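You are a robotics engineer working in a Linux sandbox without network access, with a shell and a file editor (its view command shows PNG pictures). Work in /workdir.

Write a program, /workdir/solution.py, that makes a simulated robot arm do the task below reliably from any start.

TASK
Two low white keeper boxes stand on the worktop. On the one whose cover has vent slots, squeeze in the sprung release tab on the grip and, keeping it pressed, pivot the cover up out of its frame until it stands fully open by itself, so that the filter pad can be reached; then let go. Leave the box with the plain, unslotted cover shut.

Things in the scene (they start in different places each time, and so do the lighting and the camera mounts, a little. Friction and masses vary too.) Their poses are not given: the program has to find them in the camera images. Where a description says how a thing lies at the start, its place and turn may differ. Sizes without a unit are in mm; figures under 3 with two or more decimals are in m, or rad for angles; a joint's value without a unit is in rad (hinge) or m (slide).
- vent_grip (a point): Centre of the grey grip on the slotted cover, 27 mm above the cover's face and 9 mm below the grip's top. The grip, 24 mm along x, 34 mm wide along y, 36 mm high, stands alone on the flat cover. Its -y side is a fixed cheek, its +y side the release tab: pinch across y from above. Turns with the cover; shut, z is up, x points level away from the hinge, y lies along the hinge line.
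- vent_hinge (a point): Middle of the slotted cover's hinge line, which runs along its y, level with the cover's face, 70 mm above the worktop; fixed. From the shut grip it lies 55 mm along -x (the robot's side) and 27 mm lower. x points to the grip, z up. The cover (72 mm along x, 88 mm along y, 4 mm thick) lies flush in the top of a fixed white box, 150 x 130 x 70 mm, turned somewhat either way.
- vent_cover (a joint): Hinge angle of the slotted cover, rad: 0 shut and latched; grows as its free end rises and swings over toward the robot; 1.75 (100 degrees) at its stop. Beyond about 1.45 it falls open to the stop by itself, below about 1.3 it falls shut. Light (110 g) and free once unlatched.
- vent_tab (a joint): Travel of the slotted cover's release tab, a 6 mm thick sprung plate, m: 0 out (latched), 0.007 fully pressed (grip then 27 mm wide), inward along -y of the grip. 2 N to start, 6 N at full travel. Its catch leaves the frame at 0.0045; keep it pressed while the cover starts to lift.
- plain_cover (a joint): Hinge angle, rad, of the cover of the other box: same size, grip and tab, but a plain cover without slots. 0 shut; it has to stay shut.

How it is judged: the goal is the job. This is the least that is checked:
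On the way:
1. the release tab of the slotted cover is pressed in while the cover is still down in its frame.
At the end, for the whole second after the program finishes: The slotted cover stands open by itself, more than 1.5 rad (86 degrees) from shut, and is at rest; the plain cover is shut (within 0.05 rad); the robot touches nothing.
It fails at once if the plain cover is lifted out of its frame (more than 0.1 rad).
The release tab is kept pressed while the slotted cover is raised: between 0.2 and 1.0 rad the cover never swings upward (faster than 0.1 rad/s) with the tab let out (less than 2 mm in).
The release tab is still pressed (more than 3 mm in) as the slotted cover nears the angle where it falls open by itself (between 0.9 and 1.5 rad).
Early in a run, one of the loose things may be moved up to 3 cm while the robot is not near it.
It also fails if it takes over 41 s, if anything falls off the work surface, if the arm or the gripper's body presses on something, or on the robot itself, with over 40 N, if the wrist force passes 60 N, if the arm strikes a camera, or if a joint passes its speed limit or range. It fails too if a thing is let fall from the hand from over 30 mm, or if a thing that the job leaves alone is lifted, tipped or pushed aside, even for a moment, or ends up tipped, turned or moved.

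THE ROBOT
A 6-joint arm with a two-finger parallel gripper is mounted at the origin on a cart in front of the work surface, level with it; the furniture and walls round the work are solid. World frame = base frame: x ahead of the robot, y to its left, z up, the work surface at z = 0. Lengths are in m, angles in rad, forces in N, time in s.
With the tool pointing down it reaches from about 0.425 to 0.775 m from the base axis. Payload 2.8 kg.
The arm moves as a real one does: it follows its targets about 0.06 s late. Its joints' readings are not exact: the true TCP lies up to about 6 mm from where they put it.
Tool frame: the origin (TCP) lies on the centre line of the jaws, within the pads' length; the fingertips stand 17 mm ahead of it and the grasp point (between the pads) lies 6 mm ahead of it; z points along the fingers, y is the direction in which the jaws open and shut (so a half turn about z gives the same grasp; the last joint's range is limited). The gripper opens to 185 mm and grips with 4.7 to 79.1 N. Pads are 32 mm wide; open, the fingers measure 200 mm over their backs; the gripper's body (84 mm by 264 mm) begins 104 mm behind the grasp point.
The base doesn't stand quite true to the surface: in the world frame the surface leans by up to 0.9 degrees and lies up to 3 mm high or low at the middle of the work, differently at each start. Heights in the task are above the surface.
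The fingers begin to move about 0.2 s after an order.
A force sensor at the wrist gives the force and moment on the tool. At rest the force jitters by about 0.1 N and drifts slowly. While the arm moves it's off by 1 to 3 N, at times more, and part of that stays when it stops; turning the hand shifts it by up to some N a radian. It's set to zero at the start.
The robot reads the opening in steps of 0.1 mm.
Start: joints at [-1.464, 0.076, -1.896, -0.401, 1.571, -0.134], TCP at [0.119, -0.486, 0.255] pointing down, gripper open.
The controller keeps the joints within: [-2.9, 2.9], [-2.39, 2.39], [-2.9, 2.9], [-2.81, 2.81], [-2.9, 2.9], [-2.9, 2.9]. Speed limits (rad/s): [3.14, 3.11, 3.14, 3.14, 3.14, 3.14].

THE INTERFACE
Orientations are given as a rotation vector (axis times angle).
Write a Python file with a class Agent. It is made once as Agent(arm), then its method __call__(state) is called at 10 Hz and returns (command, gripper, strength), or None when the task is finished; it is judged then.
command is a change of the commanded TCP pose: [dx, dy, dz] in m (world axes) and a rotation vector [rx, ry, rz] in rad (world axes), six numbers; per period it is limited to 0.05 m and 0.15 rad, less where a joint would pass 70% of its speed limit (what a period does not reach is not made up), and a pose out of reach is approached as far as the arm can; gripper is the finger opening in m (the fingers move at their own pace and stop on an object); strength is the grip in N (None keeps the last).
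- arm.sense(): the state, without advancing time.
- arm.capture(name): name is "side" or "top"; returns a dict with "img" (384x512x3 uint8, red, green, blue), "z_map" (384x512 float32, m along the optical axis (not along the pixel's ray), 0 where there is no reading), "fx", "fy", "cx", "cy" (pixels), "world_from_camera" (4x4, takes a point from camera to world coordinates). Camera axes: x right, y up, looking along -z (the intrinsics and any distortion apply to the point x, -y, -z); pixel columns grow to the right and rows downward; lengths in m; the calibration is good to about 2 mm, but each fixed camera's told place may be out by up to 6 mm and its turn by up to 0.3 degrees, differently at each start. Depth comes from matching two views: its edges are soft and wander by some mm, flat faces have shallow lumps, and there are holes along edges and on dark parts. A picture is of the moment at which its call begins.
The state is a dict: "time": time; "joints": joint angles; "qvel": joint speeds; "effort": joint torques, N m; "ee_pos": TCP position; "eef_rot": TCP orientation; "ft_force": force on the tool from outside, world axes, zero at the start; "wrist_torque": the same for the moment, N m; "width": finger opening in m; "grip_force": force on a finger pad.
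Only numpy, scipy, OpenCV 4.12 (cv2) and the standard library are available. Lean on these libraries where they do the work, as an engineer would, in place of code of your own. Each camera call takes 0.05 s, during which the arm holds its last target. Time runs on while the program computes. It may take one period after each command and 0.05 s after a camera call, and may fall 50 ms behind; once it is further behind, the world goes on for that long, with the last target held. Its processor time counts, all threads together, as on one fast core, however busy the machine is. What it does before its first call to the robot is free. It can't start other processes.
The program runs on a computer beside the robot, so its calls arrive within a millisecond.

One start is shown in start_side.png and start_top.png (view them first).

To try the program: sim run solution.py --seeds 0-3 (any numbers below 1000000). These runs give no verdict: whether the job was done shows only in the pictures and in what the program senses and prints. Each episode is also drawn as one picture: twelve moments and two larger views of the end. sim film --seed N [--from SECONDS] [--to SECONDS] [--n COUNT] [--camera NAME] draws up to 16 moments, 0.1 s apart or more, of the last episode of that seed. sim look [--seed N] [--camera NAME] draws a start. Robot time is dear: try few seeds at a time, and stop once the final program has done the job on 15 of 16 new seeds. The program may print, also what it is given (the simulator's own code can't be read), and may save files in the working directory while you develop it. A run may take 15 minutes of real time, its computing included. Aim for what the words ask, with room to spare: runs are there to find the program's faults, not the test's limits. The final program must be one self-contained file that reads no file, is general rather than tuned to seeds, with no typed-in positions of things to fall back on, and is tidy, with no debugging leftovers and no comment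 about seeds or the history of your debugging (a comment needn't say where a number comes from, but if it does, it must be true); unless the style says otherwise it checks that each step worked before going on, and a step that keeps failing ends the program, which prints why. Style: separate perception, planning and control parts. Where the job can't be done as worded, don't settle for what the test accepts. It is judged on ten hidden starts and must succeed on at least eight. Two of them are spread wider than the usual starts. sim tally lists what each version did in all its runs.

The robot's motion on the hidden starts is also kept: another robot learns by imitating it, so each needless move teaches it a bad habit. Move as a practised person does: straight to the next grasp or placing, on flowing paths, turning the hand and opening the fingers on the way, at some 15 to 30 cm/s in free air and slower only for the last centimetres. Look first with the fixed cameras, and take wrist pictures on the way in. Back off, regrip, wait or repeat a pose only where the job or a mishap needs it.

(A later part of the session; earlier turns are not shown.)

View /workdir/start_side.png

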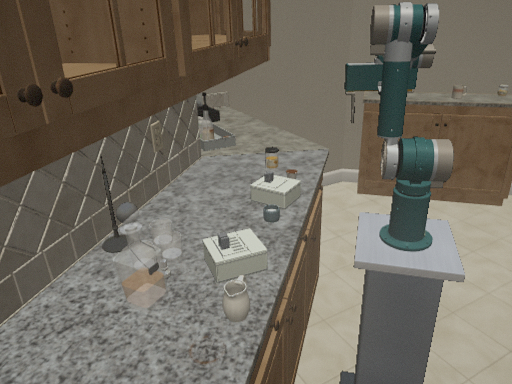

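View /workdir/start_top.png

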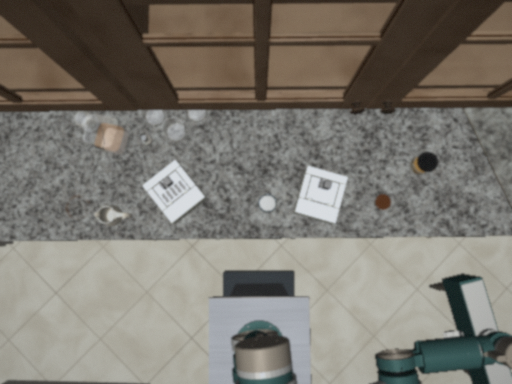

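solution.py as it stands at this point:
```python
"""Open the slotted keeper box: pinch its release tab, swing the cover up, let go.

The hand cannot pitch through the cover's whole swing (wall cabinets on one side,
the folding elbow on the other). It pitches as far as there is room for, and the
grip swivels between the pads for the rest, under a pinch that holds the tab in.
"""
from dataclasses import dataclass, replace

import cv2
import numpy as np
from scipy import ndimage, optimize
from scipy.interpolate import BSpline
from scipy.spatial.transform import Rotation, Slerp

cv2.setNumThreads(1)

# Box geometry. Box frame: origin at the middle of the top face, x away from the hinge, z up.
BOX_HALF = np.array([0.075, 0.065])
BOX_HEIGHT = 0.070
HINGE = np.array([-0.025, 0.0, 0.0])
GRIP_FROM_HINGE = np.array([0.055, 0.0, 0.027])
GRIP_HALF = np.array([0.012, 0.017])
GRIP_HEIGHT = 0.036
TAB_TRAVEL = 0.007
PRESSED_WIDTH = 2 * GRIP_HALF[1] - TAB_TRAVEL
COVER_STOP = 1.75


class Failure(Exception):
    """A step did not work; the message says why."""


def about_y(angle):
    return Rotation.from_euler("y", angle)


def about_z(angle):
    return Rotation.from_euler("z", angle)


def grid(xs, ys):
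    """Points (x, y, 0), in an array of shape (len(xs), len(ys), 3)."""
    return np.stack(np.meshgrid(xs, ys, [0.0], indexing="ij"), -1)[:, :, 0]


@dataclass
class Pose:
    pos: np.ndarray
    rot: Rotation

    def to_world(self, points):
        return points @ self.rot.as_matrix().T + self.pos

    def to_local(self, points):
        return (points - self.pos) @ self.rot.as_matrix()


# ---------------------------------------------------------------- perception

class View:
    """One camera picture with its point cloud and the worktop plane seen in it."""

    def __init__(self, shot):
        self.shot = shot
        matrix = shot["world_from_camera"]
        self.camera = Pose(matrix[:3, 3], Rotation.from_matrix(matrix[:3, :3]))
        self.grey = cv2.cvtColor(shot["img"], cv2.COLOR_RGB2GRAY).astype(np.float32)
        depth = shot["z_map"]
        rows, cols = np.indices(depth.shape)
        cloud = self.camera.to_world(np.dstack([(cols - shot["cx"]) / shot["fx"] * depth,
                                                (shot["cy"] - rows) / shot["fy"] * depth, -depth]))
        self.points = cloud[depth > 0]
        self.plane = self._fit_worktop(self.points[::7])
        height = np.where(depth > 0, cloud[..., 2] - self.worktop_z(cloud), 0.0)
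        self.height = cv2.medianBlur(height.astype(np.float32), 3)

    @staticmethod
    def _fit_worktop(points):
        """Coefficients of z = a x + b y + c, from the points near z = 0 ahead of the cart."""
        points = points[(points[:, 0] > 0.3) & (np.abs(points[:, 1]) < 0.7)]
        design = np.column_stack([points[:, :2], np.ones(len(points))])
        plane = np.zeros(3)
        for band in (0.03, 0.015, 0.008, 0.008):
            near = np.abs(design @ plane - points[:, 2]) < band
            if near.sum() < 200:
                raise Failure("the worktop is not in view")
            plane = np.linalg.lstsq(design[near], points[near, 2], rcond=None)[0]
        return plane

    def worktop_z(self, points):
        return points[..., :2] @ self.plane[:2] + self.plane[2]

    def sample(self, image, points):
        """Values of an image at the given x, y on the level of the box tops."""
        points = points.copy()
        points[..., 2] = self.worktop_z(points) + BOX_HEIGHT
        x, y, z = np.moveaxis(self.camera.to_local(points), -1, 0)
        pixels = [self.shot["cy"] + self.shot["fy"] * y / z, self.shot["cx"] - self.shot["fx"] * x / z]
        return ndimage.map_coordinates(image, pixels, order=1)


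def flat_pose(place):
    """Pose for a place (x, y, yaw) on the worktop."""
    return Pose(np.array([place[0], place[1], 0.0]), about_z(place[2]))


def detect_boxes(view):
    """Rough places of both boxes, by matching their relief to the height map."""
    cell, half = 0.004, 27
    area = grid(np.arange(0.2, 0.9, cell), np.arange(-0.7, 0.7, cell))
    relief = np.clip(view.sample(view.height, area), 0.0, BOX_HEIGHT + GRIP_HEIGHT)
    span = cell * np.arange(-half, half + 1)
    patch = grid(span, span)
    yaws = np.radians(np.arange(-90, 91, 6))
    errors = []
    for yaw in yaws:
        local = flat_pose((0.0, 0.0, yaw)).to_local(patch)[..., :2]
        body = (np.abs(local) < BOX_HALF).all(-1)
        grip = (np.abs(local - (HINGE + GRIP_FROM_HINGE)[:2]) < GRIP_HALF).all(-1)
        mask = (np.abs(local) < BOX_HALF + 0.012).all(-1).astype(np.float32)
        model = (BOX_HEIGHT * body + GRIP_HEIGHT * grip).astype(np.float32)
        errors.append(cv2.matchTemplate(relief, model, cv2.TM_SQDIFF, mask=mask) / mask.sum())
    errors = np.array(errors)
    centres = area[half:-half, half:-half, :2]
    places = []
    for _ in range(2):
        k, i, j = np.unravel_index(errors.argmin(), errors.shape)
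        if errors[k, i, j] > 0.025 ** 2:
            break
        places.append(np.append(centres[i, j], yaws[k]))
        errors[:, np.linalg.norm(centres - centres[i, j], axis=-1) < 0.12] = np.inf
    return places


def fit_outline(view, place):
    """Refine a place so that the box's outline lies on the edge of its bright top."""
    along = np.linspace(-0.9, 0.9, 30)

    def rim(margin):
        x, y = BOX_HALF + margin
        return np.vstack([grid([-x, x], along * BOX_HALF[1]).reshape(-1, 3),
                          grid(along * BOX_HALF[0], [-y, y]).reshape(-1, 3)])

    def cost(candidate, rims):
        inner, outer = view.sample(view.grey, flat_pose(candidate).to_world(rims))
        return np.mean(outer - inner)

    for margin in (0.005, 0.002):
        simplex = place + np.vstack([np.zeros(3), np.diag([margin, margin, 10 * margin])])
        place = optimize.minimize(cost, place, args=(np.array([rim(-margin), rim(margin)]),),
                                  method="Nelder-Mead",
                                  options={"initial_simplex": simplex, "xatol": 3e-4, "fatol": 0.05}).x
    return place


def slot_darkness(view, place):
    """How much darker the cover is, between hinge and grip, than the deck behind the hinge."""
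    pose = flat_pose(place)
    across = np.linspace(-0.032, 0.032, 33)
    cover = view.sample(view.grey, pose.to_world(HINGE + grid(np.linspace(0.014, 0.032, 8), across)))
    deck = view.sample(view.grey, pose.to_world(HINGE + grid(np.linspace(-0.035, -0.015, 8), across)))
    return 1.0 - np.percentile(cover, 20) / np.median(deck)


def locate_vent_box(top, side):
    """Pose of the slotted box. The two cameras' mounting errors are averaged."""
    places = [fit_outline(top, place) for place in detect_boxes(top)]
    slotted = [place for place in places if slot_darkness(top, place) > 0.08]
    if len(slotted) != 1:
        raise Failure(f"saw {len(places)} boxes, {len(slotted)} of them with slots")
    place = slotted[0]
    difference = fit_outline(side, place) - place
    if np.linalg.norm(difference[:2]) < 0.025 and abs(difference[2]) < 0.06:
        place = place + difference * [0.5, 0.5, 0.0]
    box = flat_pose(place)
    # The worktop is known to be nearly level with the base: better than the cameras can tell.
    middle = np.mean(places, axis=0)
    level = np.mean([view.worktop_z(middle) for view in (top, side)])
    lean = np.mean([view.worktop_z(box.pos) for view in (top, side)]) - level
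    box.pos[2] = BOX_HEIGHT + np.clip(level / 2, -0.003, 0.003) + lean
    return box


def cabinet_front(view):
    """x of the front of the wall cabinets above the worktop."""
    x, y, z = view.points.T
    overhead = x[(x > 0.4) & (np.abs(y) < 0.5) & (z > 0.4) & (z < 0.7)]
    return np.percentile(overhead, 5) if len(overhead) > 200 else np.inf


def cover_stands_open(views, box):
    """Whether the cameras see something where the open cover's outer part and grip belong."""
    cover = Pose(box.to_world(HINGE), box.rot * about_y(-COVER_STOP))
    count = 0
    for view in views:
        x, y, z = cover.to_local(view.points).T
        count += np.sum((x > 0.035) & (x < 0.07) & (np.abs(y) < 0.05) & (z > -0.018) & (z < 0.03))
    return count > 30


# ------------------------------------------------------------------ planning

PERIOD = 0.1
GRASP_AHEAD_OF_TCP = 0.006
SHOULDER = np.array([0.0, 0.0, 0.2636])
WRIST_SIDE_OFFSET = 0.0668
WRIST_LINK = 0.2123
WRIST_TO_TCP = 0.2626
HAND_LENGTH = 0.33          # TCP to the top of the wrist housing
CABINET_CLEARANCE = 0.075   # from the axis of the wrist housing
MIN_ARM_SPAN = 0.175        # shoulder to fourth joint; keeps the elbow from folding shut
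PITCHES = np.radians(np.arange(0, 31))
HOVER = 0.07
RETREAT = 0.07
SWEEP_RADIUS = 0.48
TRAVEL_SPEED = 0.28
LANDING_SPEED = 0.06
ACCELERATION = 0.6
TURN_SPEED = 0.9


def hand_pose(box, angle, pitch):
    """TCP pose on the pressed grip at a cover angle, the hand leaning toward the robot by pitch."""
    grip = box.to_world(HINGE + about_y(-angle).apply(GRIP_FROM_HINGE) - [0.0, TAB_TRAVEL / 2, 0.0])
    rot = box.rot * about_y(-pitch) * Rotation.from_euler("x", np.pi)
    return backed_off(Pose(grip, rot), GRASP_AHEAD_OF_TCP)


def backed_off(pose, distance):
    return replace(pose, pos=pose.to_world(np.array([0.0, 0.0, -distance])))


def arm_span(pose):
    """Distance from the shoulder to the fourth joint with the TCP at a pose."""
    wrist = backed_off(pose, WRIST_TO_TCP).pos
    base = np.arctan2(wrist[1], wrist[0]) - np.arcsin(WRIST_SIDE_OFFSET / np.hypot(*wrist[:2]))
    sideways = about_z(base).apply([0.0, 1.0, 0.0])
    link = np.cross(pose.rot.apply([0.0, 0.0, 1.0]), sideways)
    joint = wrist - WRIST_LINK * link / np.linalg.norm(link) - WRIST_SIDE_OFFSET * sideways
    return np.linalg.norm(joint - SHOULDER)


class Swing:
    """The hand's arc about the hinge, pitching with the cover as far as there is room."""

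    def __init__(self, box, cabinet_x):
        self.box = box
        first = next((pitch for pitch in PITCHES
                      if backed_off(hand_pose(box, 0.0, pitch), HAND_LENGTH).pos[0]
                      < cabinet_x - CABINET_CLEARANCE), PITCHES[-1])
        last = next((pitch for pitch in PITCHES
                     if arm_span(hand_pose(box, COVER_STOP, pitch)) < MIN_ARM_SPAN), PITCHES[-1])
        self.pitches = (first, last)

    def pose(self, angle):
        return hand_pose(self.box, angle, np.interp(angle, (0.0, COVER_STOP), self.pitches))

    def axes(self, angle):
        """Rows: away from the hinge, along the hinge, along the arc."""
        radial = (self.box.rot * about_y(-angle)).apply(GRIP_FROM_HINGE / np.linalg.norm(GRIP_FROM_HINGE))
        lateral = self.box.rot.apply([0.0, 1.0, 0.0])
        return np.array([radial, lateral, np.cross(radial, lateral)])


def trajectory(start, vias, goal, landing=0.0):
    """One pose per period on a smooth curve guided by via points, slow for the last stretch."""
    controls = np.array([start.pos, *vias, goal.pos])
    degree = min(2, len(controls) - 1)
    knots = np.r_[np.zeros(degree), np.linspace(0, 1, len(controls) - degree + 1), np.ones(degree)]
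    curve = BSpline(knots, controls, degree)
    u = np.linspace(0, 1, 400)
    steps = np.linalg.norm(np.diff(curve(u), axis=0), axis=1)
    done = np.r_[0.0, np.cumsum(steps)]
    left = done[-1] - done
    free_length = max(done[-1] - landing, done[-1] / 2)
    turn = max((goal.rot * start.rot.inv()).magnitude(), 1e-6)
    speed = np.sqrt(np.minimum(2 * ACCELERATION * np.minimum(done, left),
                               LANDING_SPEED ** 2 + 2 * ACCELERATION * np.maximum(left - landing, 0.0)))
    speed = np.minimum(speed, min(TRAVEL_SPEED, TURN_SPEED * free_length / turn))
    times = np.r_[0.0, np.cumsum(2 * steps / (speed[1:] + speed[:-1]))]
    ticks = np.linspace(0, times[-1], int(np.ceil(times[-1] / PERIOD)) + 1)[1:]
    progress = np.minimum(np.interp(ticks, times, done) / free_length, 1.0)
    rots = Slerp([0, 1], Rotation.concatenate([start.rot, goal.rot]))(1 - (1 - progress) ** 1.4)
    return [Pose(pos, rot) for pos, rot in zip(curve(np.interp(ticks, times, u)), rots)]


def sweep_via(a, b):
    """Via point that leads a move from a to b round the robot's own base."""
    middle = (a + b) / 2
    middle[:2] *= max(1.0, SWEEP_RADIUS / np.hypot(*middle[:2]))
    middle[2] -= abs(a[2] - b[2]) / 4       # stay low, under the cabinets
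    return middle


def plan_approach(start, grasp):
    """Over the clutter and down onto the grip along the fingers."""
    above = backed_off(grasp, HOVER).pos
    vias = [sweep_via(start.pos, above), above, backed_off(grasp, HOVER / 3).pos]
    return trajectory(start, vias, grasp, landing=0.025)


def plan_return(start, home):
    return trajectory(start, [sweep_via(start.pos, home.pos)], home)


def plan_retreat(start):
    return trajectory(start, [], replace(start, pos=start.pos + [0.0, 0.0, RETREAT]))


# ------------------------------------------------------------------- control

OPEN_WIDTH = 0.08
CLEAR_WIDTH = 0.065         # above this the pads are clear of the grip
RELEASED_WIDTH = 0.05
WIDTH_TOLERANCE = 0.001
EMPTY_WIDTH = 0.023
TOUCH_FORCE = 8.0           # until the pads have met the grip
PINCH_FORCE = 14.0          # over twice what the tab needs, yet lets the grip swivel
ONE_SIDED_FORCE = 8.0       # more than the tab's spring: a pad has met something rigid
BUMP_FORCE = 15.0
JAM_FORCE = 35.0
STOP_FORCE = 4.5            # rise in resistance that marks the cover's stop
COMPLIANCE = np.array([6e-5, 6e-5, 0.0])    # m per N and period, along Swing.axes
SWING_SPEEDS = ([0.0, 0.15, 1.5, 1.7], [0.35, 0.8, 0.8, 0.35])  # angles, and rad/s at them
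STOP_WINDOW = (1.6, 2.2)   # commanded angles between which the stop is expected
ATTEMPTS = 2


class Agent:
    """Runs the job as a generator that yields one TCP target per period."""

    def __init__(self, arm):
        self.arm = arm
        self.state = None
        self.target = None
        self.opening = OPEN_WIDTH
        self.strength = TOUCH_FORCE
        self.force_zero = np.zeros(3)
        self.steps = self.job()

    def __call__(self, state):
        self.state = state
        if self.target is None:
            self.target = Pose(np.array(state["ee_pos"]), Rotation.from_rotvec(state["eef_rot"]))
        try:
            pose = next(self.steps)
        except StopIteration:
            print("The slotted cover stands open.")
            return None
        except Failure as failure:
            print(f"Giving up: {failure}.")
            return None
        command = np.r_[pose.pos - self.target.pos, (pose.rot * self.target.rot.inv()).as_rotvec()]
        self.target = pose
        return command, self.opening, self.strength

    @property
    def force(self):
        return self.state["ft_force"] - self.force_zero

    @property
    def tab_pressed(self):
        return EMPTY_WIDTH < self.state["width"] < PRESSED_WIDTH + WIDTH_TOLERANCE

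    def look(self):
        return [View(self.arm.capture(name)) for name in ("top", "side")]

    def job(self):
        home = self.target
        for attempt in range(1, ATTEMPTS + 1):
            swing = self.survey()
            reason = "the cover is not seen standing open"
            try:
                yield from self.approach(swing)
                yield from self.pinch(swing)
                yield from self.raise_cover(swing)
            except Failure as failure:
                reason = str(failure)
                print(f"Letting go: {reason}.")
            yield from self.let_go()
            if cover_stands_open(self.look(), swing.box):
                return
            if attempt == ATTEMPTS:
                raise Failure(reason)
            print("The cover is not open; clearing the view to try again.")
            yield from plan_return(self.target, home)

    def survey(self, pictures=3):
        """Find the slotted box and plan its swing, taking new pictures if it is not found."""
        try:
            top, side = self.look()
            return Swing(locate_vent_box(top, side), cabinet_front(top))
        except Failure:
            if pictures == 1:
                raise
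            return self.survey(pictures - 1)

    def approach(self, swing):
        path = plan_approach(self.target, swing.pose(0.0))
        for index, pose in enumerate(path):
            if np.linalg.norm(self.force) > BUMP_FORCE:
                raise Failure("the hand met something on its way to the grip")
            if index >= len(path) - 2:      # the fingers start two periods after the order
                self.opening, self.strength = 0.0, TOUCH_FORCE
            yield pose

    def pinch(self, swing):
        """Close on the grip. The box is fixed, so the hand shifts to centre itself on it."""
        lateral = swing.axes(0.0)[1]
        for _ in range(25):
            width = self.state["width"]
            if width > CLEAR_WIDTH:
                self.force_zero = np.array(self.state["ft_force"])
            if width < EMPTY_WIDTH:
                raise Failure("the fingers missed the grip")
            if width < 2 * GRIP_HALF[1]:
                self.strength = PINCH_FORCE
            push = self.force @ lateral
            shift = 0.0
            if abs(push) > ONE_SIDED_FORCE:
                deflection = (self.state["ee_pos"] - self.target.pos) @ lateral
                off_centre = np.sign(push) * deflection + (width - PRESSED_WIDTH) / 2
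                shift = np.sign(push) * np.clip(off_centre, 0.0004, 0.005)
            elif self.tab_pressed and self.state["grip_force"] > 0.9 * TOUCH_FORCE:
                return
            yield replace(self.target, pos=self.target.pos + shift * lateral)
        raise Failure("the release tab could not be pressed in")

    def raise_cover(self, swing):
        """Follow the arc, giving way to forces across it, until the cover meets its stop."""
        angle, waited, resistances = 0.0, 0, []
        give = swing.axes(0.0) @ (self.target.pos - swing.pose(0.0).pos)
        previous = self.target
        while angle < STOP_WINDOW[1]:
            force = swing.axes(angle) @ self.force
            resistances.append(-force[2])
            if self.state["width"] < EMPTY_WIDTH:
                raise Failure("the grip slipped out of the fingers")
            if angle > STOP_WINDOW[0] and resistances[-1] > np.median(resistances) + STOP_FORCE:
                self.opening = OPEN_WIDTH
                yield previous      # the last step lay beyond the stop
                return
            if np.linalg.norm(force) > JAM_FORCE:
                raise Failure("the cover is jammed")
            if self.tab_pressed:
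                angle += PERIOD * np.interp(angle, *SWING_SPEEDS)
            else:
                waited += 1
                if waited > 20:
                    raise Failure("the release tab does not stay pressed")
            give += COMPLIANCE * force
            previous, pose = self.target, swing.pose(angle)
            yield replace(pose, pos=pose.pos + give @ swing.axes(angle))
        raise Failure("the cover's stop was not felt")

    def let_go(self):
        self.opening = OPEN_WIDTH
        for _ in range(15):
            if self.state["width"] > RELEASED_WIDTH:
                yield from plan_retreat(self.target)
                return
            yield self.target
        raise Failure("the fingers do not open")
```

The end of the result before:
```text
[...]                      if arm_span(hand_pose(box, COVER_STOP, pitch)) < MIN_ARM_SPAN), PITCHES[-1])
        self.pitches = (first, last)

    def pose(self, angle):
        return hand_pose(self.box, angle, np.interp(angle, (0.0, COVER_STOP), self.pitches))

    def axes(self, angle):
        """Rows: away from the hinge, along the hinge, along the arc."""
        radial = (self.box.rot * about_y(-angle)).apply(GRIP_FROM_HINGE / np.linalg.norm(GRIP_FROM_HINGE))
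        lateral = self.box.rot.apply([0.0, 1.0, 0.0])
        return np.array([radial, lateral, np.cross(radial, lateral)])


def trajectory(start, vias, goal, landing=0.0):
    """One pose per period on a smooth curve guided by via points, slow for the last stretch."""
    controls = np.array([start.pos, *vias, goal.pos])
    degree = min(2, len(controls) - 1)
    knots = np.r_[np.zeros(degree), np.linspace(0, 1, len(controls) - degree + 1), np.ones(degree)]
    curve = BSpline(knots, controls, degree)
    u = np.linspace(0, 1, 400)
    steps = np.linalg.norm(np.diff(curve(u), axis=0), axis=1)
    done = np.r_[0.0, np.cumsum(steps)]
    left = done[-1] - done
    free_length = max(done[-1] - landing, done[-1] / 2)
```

```bash
cd /workdir; python3 - <<'E'
s=open('solution.py').read()
def r(a,b):
    global s
    assert a in s,a
    s=s.replace(a,b)
r("angle, waited, resistances = 0.0, 0, []","angle, waited, widest, resistances = 0.0, 0, 0.0, []")
r("            resistances.append(-force[2])\n","            resistances.append(-force[2])\n            widest = max(widest, self.state[\"width\"])\n")
r("                self.opening = OPEN_WIDTH\n                yield previous","                print(f\"Cover at its stop; grip kept squeezed to {widest * 1000:.1f} mm or less.\")\n                self.opening = OPEN_WIDTH\n                yield previous")
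open('solution.py','w').write(s)
E
sim run solution.py --seeds 100-107
```

```text
seed 100: ran (9.88 s, 0.18 s of it while the program computed)
  peaks (forces smoothed over 0.04 s; joint_speed as a share of its limit): {'wrist_N': 21.54, 'joint_speed': 0.41}
  printed:
    Cover at its stop; grip kept squeezed to 26.9 mm or less.
    The slotted cover stands open.
seed 101: ran (9.29 s, 0.19 s of it while the program computed)
  peaks (forces smoothed over 0.04 s; joint_speed as a share of its limit): {'wrist_N': 23.02, 'joint_speed': 0.42}
  printed:
    Cover at its stop; grip kept squeezed to 26.8 mm or less.
    The slotted cover stands open.
seed 102: ran (10.09 s, 0.19 s of it while the program computed)
  peaks (forces smoothed over 0.04 s; joint_speed as a share of its limit): {'wrist_N': 21.81, 'joint_speed': 0.43}
  printed:
    Cover at its stop; grip kept squeezed to 26.8 mm or less.
    The slotted cover stands open.
seed 103: ran (8.89 s, 0.19 s of it while the program computed)
  peaks (forces smoothed over 0.04 s; joint_speed as a share of its limit): {'wrist_N': 17.5, 'joint_speed': 0.37}
  printed:
    Cover at its stop; grip kept squeezed to 26.7 mm or less.
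    The slotted cover stands open.
seed 104: ran (10.58 s, 0.18 s of it while the program computed)
  peaks (forces smoothed over 0.04 s; joint_speed as a share of its limit): {'wrist_N': 15.57, 'joint_speed': 0.32}
  printed:
    Cover at its stop; grip kept squeezed to 26.8 mm or less.
    The slotted cover stands open.
seed 105: ran (9.87 s, 0.17 s of it while the program computed)
  peaks (forces smoothed over 0.04 s; joint_speed as a share of its limit): {'wrist_N': 19.99, 'joint_speed': 0.4}
  printed:
    Cover at its stop; grip kept squeezed to 27.0 mm or less.
    The slotted cover stands open.
seed 106: ran (9.17 s, 0.17 s of it while the program computed)
  peaks (forces smoothed over 0.04 s; joint_speed as a share of its limit): {'wrist_N': 18.14, 'joint_speed': 0.44}
  printed:
    Cover at its stop; grip kept squeezed to 26.8 mm or less.
    The slotted cover stands open.
seed 107: ran (10.07 s, 0.17 s of it while the program computed)
  peaks (forces smoothed over 0.04 s; joint_speed as a share of its limit): {'wrist_N': 18.62, 'joint_speed': 0.42}
  printed:
    Cover at its stop; grip kept squeezed to 26.9 mm or less.
    The slotted cover stands open.
seed 100 drawn, picture: /workdir/pics/film_25_100.png
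seed 101 drawn, picture: /workdir/pics/film_25_101.png
seed 102 drawn, picture: /workdir/pics/film_25_102.png
seed 103 drawn, picture: /workdir/pics/film_25_103.png
seed 104 drawn, picture: /workdir/pics/film_25_104.png
seed 105 drawn, picture: /workdir/pics/film_25_105.png
seed 106 drawn, picture: /workdir/pics/film_25_106.png
seed 107 drawn, picture: /workdir/pics/film_25_107.png
8 run
```

```bash
cd /workdir; sim run solution.py --seeds 108-115 | grep -v drawn; python3 - <<'E'
import cv2,glob,numpy as np
for n,r in enumerate((range(100,108),range(108,116))):
    t=[]
    for s in r:
        im=cv2.imread(glob.glob(f'pics/film_*_{s}.png')[0])
        a=np.hstack([np.vstack([im[:225,:300],im[450:675,900:]])[:,30:220],im[675:1125,80:520],im[675:1125,720:1170]])
        cv2.putText(a,str(s),(200,30),0,1,(0,255,255),2);t.append(a)
    cv2.imwrite(f'pics/end{n}.png',np.vstack([np.hstack(t[i:i+2]) for i in range(0,8,2)]))
E
sim tally
```

View /workdir/pics/end0.png

View /workdir/pics/end1.png

```text
seed 108: ran (10.3 s, 0.2 s of it while the program computed)
  peaks (forces smoothed over 0.04 s; joint_speed as a share of its limit): {'wrist_N': 22.47, 'joint_speed': 0.37}
  printed:
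    Cover at its stop; grip kept squeezed to 27.0 mm or less.
    The slotted cover stands open.
seed 109: ran (8.68 s, 0.18 s of it while the program computed)
  peaks (forces smoothed over 0.04 s; joint_speed as a share of its limit): {'wrist_N': 20.61, 'joint_speed': 0.42}
  printed:
    Cover at its stop; grip kept squeezed to 26.9 mm or less.
    The slotted cover stands open.
seed 110: ran (9.1 s, 0.2 s of it while the program computed)
  peaks (forces smoothed over 0.04 s; joint_speed as a share of its limit): {'wrist_N': 17.09, 'joint_speed': 0.43}
  printed:
    Cover at its stop; grip kept squeezed to 26.8 mm or less.
    The slotted cover stands open.
seed 111: ran (9.98 s, 0.18 s of it while the program computed)
  peaks (forces smoothed over 0.04 s; joint_speed as a share of its limit): {'wrist_N': 17.54, 'joint_speed': 0.41}
  printed:
    Cover at its stop; grip kept squeezed to 27.0 mm or less.
    The slotted cover stands open.
seed 112: ran (10.27 s, 0.17 s of it while the program computed)
  peaks (forces smoothed over 0.04 s; joint_speed as a share of its limit): {'wrist_N': 11.93, 'joint_speed': 0.31}
  printed:
    Cover at its stop; grip kept squeezed to 26.9 mm or less.
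    The slotted cover stands open.
seed 113: ran (10.27 s, 0.17 s of it while the program computed)
  peaks (forces smoothed over 0.04 s; joint_speed as a share of its limit): {'wrist_N': 16.77, 'joint_speed': 0.42}
  printed:
    Cover at its stop; grip kept squeezed to 26.9 mm or less.
    The slotted cover stands open.
seed 114: ran (8.77 s, 0.17 s of it while the program computed)
  peaks (forces smoothed over 0.04 s; joint_speed as a share of its limit): {'wrist_N': 28.81, 'joint_speed': 0.43}
  printed:
    Cover at its stop; grip kept squeezed to 26.7 mm or less.
    The slotted cover stands open.
seed 115: ran (8.99 s, 0.19 s of it while the program computed)
  peaks (forces smoothed over 0.04 s; joint_speed as a share of its limit): {'wrist_N': 21.89, 'joint_speed': 0.36}
  printed:
    Cover at its stop; grip kept squeezed to 26.8 mm or less.
    The slotted cover stands open.
8 run
version 1, grab.py: 8 runs, on seeds 0-7; peak wrist force 0 N, highest fall 0 mm, largest shift of a thing to be left alone 3 mm
version 2, kin.py: 1 runs, on seeds 0; peak wrist force 3 N, highest fall 0 mm, largest shift of a thing to be left alone 3 mm
version 3, dev.py: 2 runs, on seeds 0-1; peak wrist force 33 N, highest fall 0 mm, largest shift of a thing to be left alone 3 mm
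version 4, dev.py: 4 runs, on seeds 2-5; peak wrist force 34 N, highest fall 0 mm, largest shift of a thing to be left alone 3 mm
version 5, devf.py: 2 runs, on seeds 6-7; peak wrist force 19 N, highest fall 0 mm, largest shift of a thing to be left alone 3 mm
version 6, solution.py as it stands: 16 runs, on seeds 100-115; peak wrist force 29 N, highest fall 0 mm, largest shift of a thing to be left alone 5 mm
```

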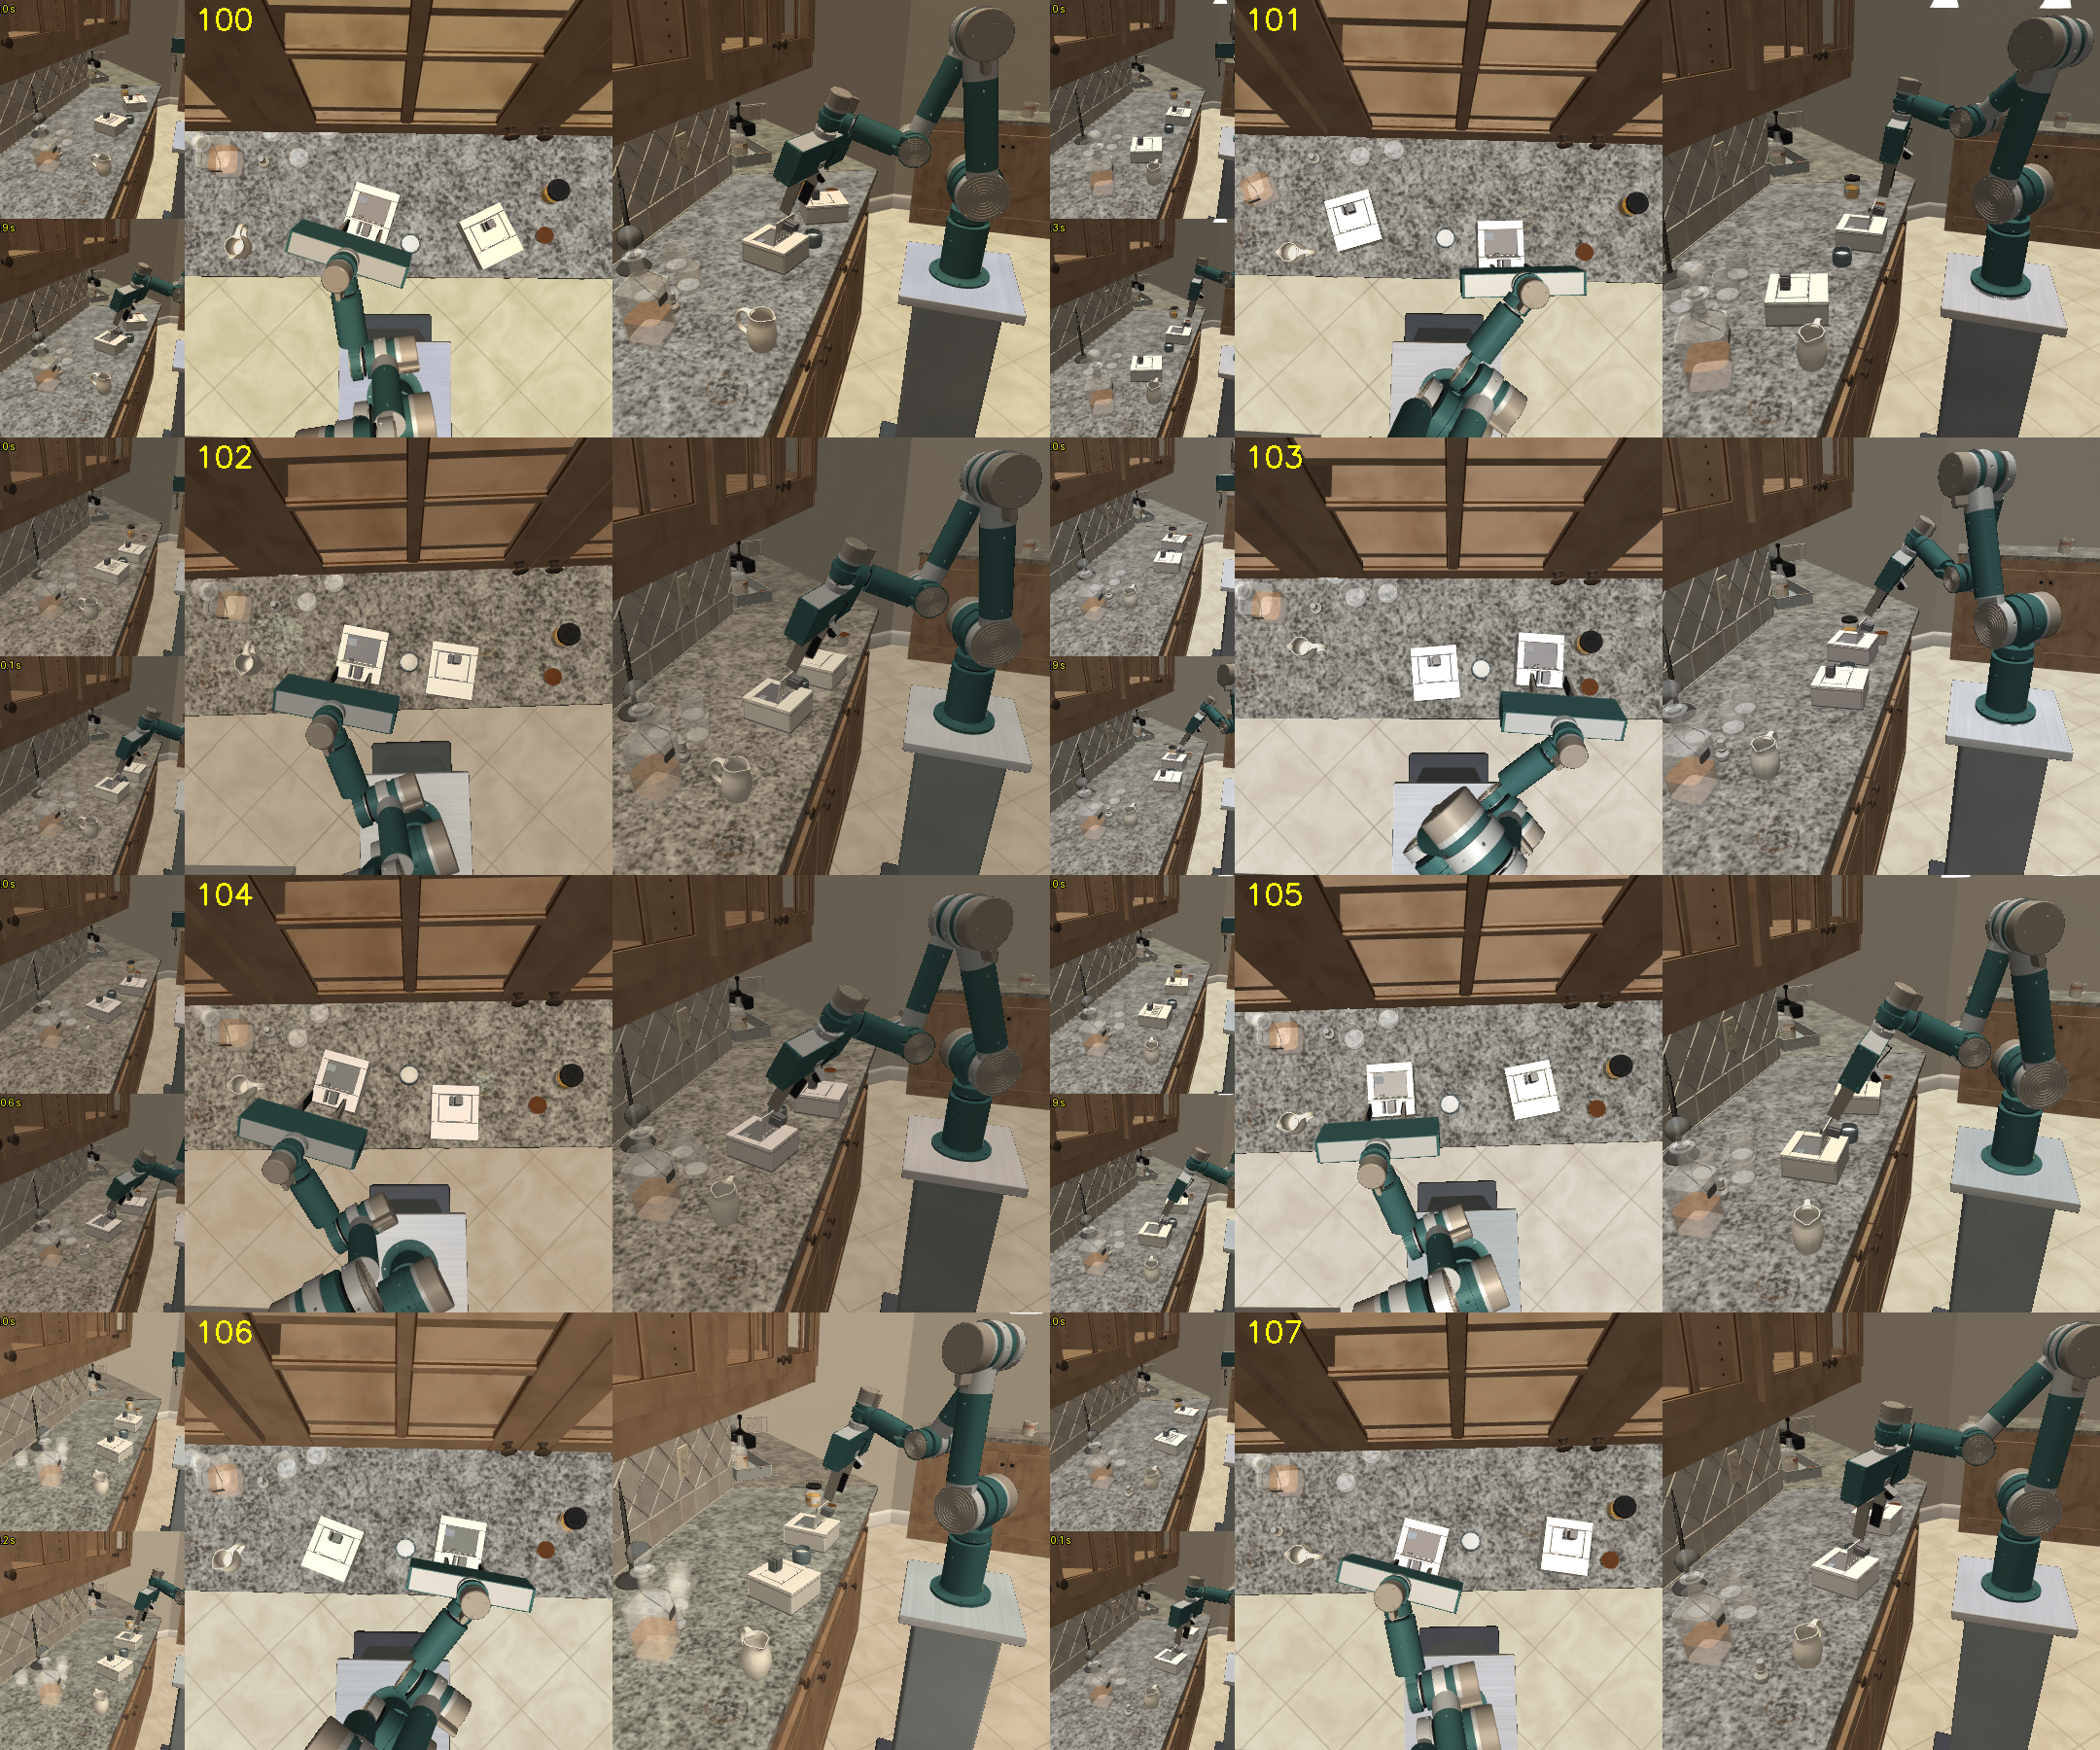

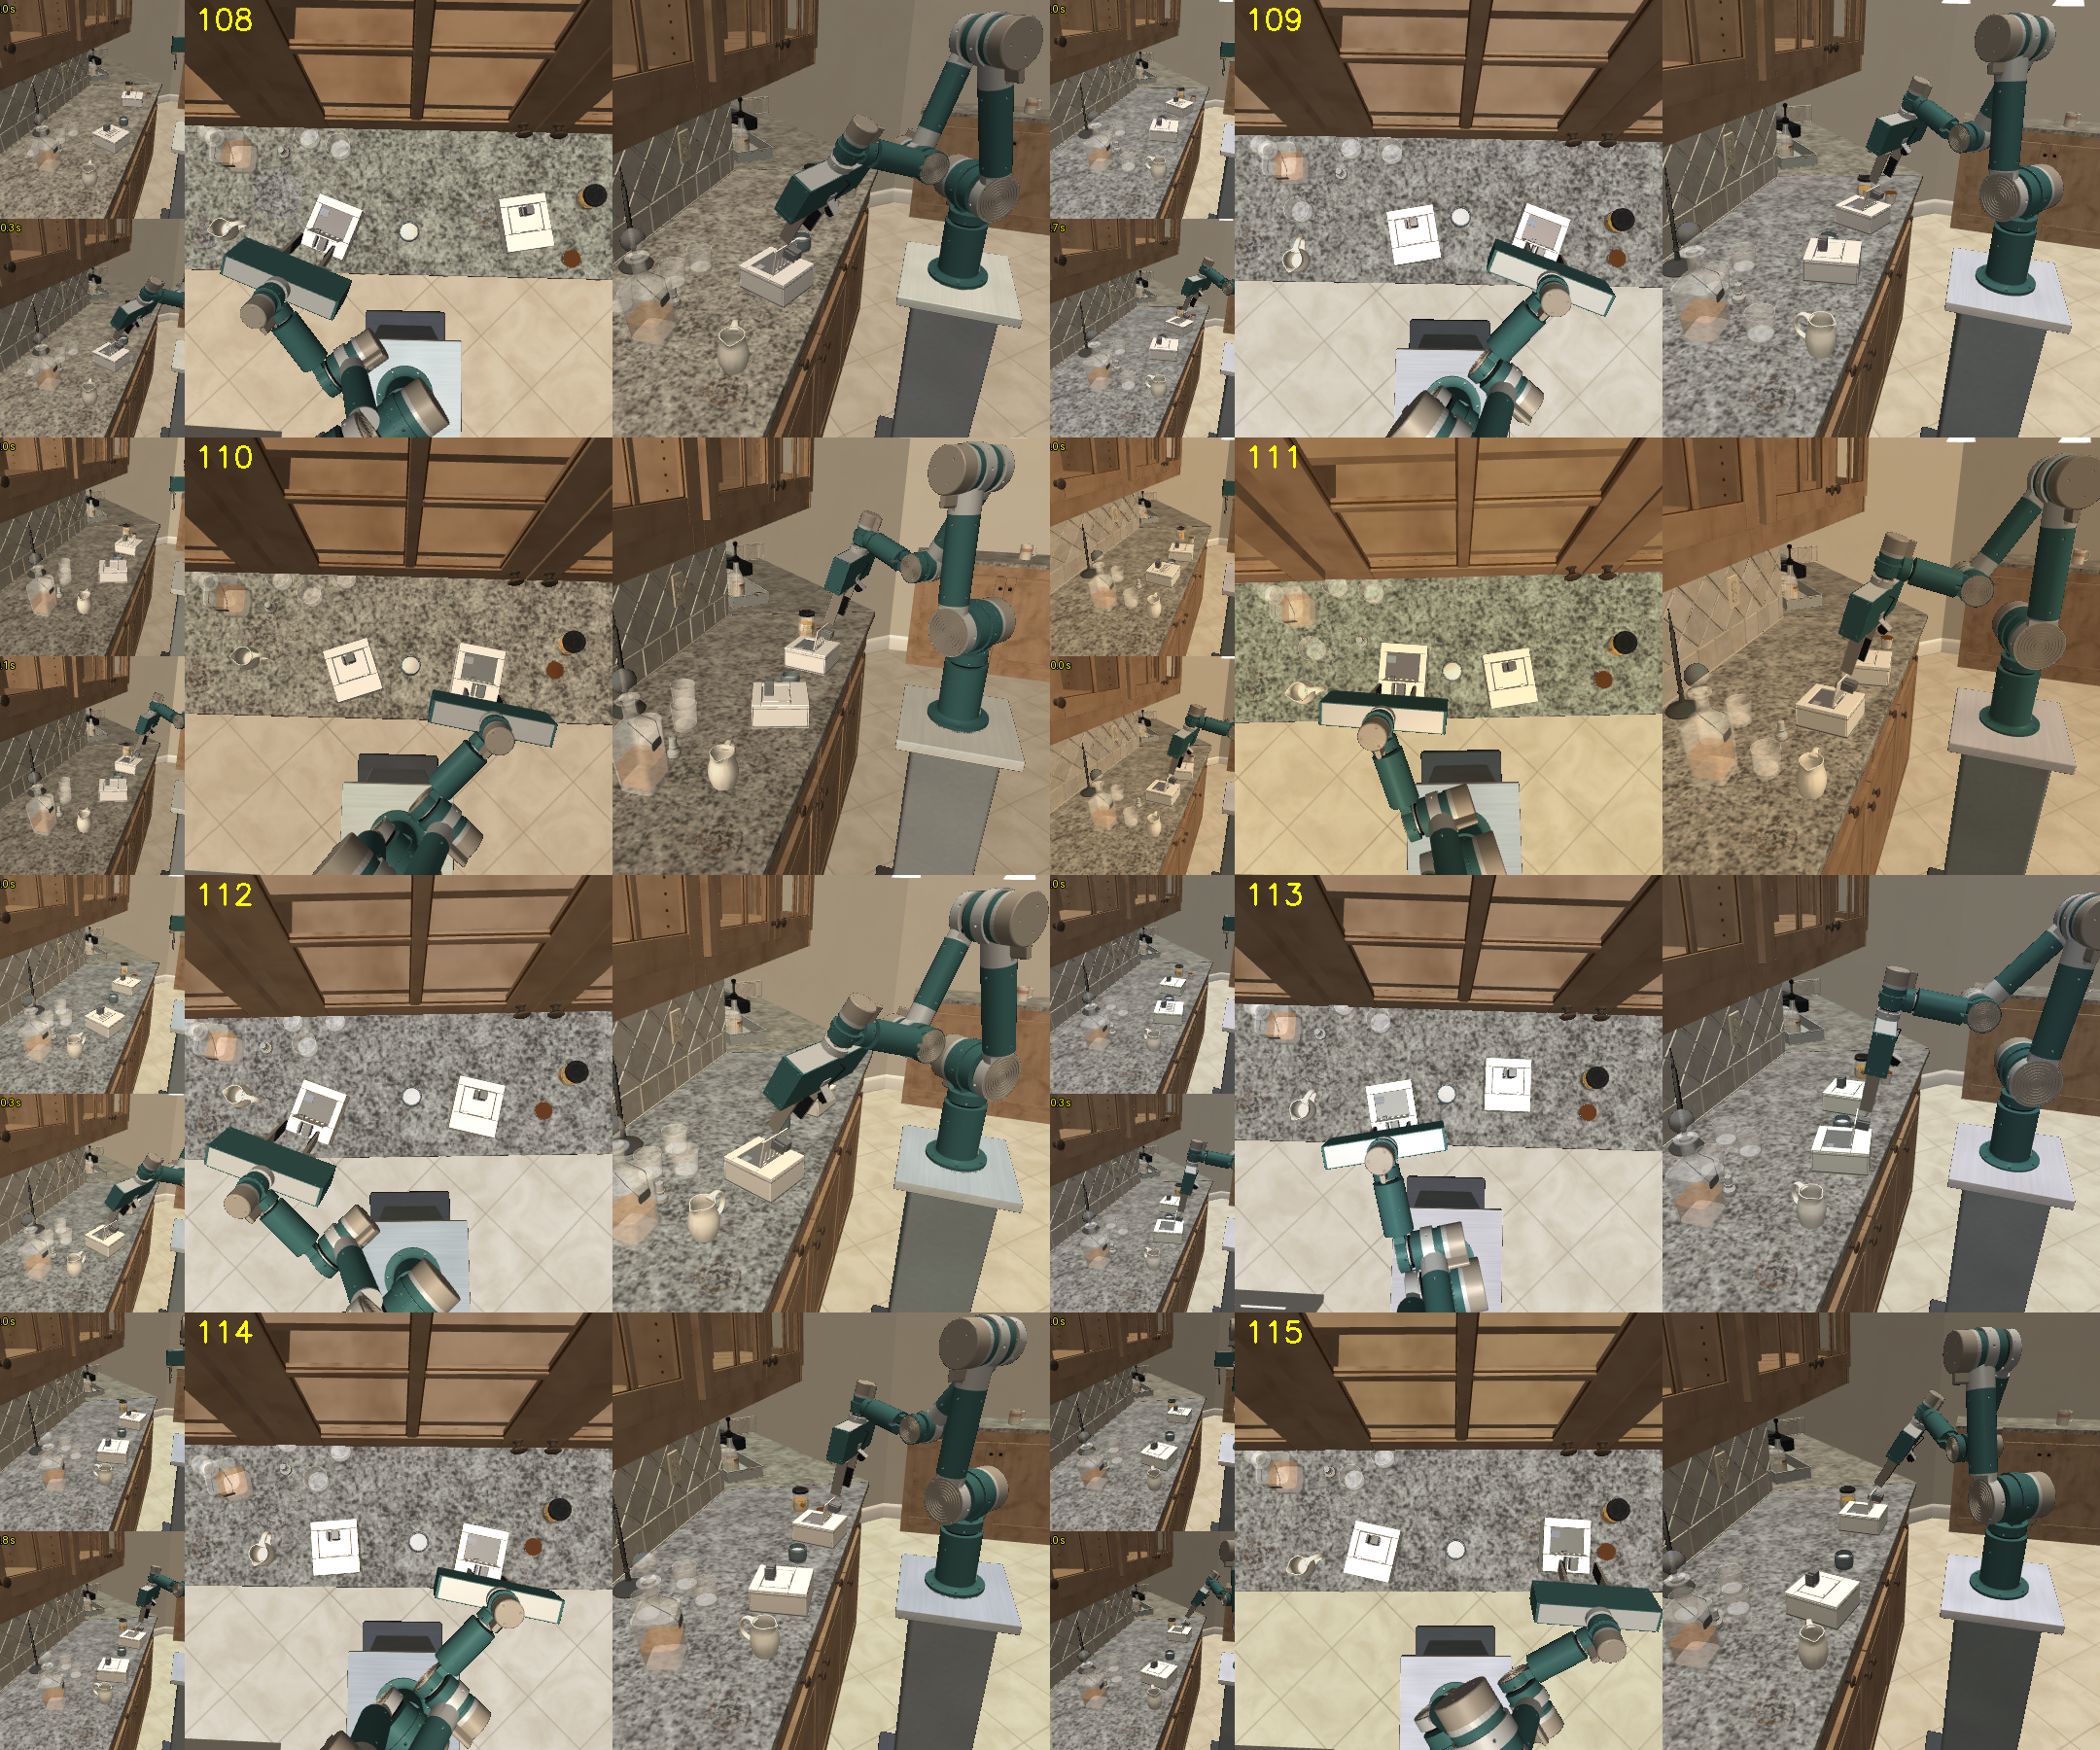

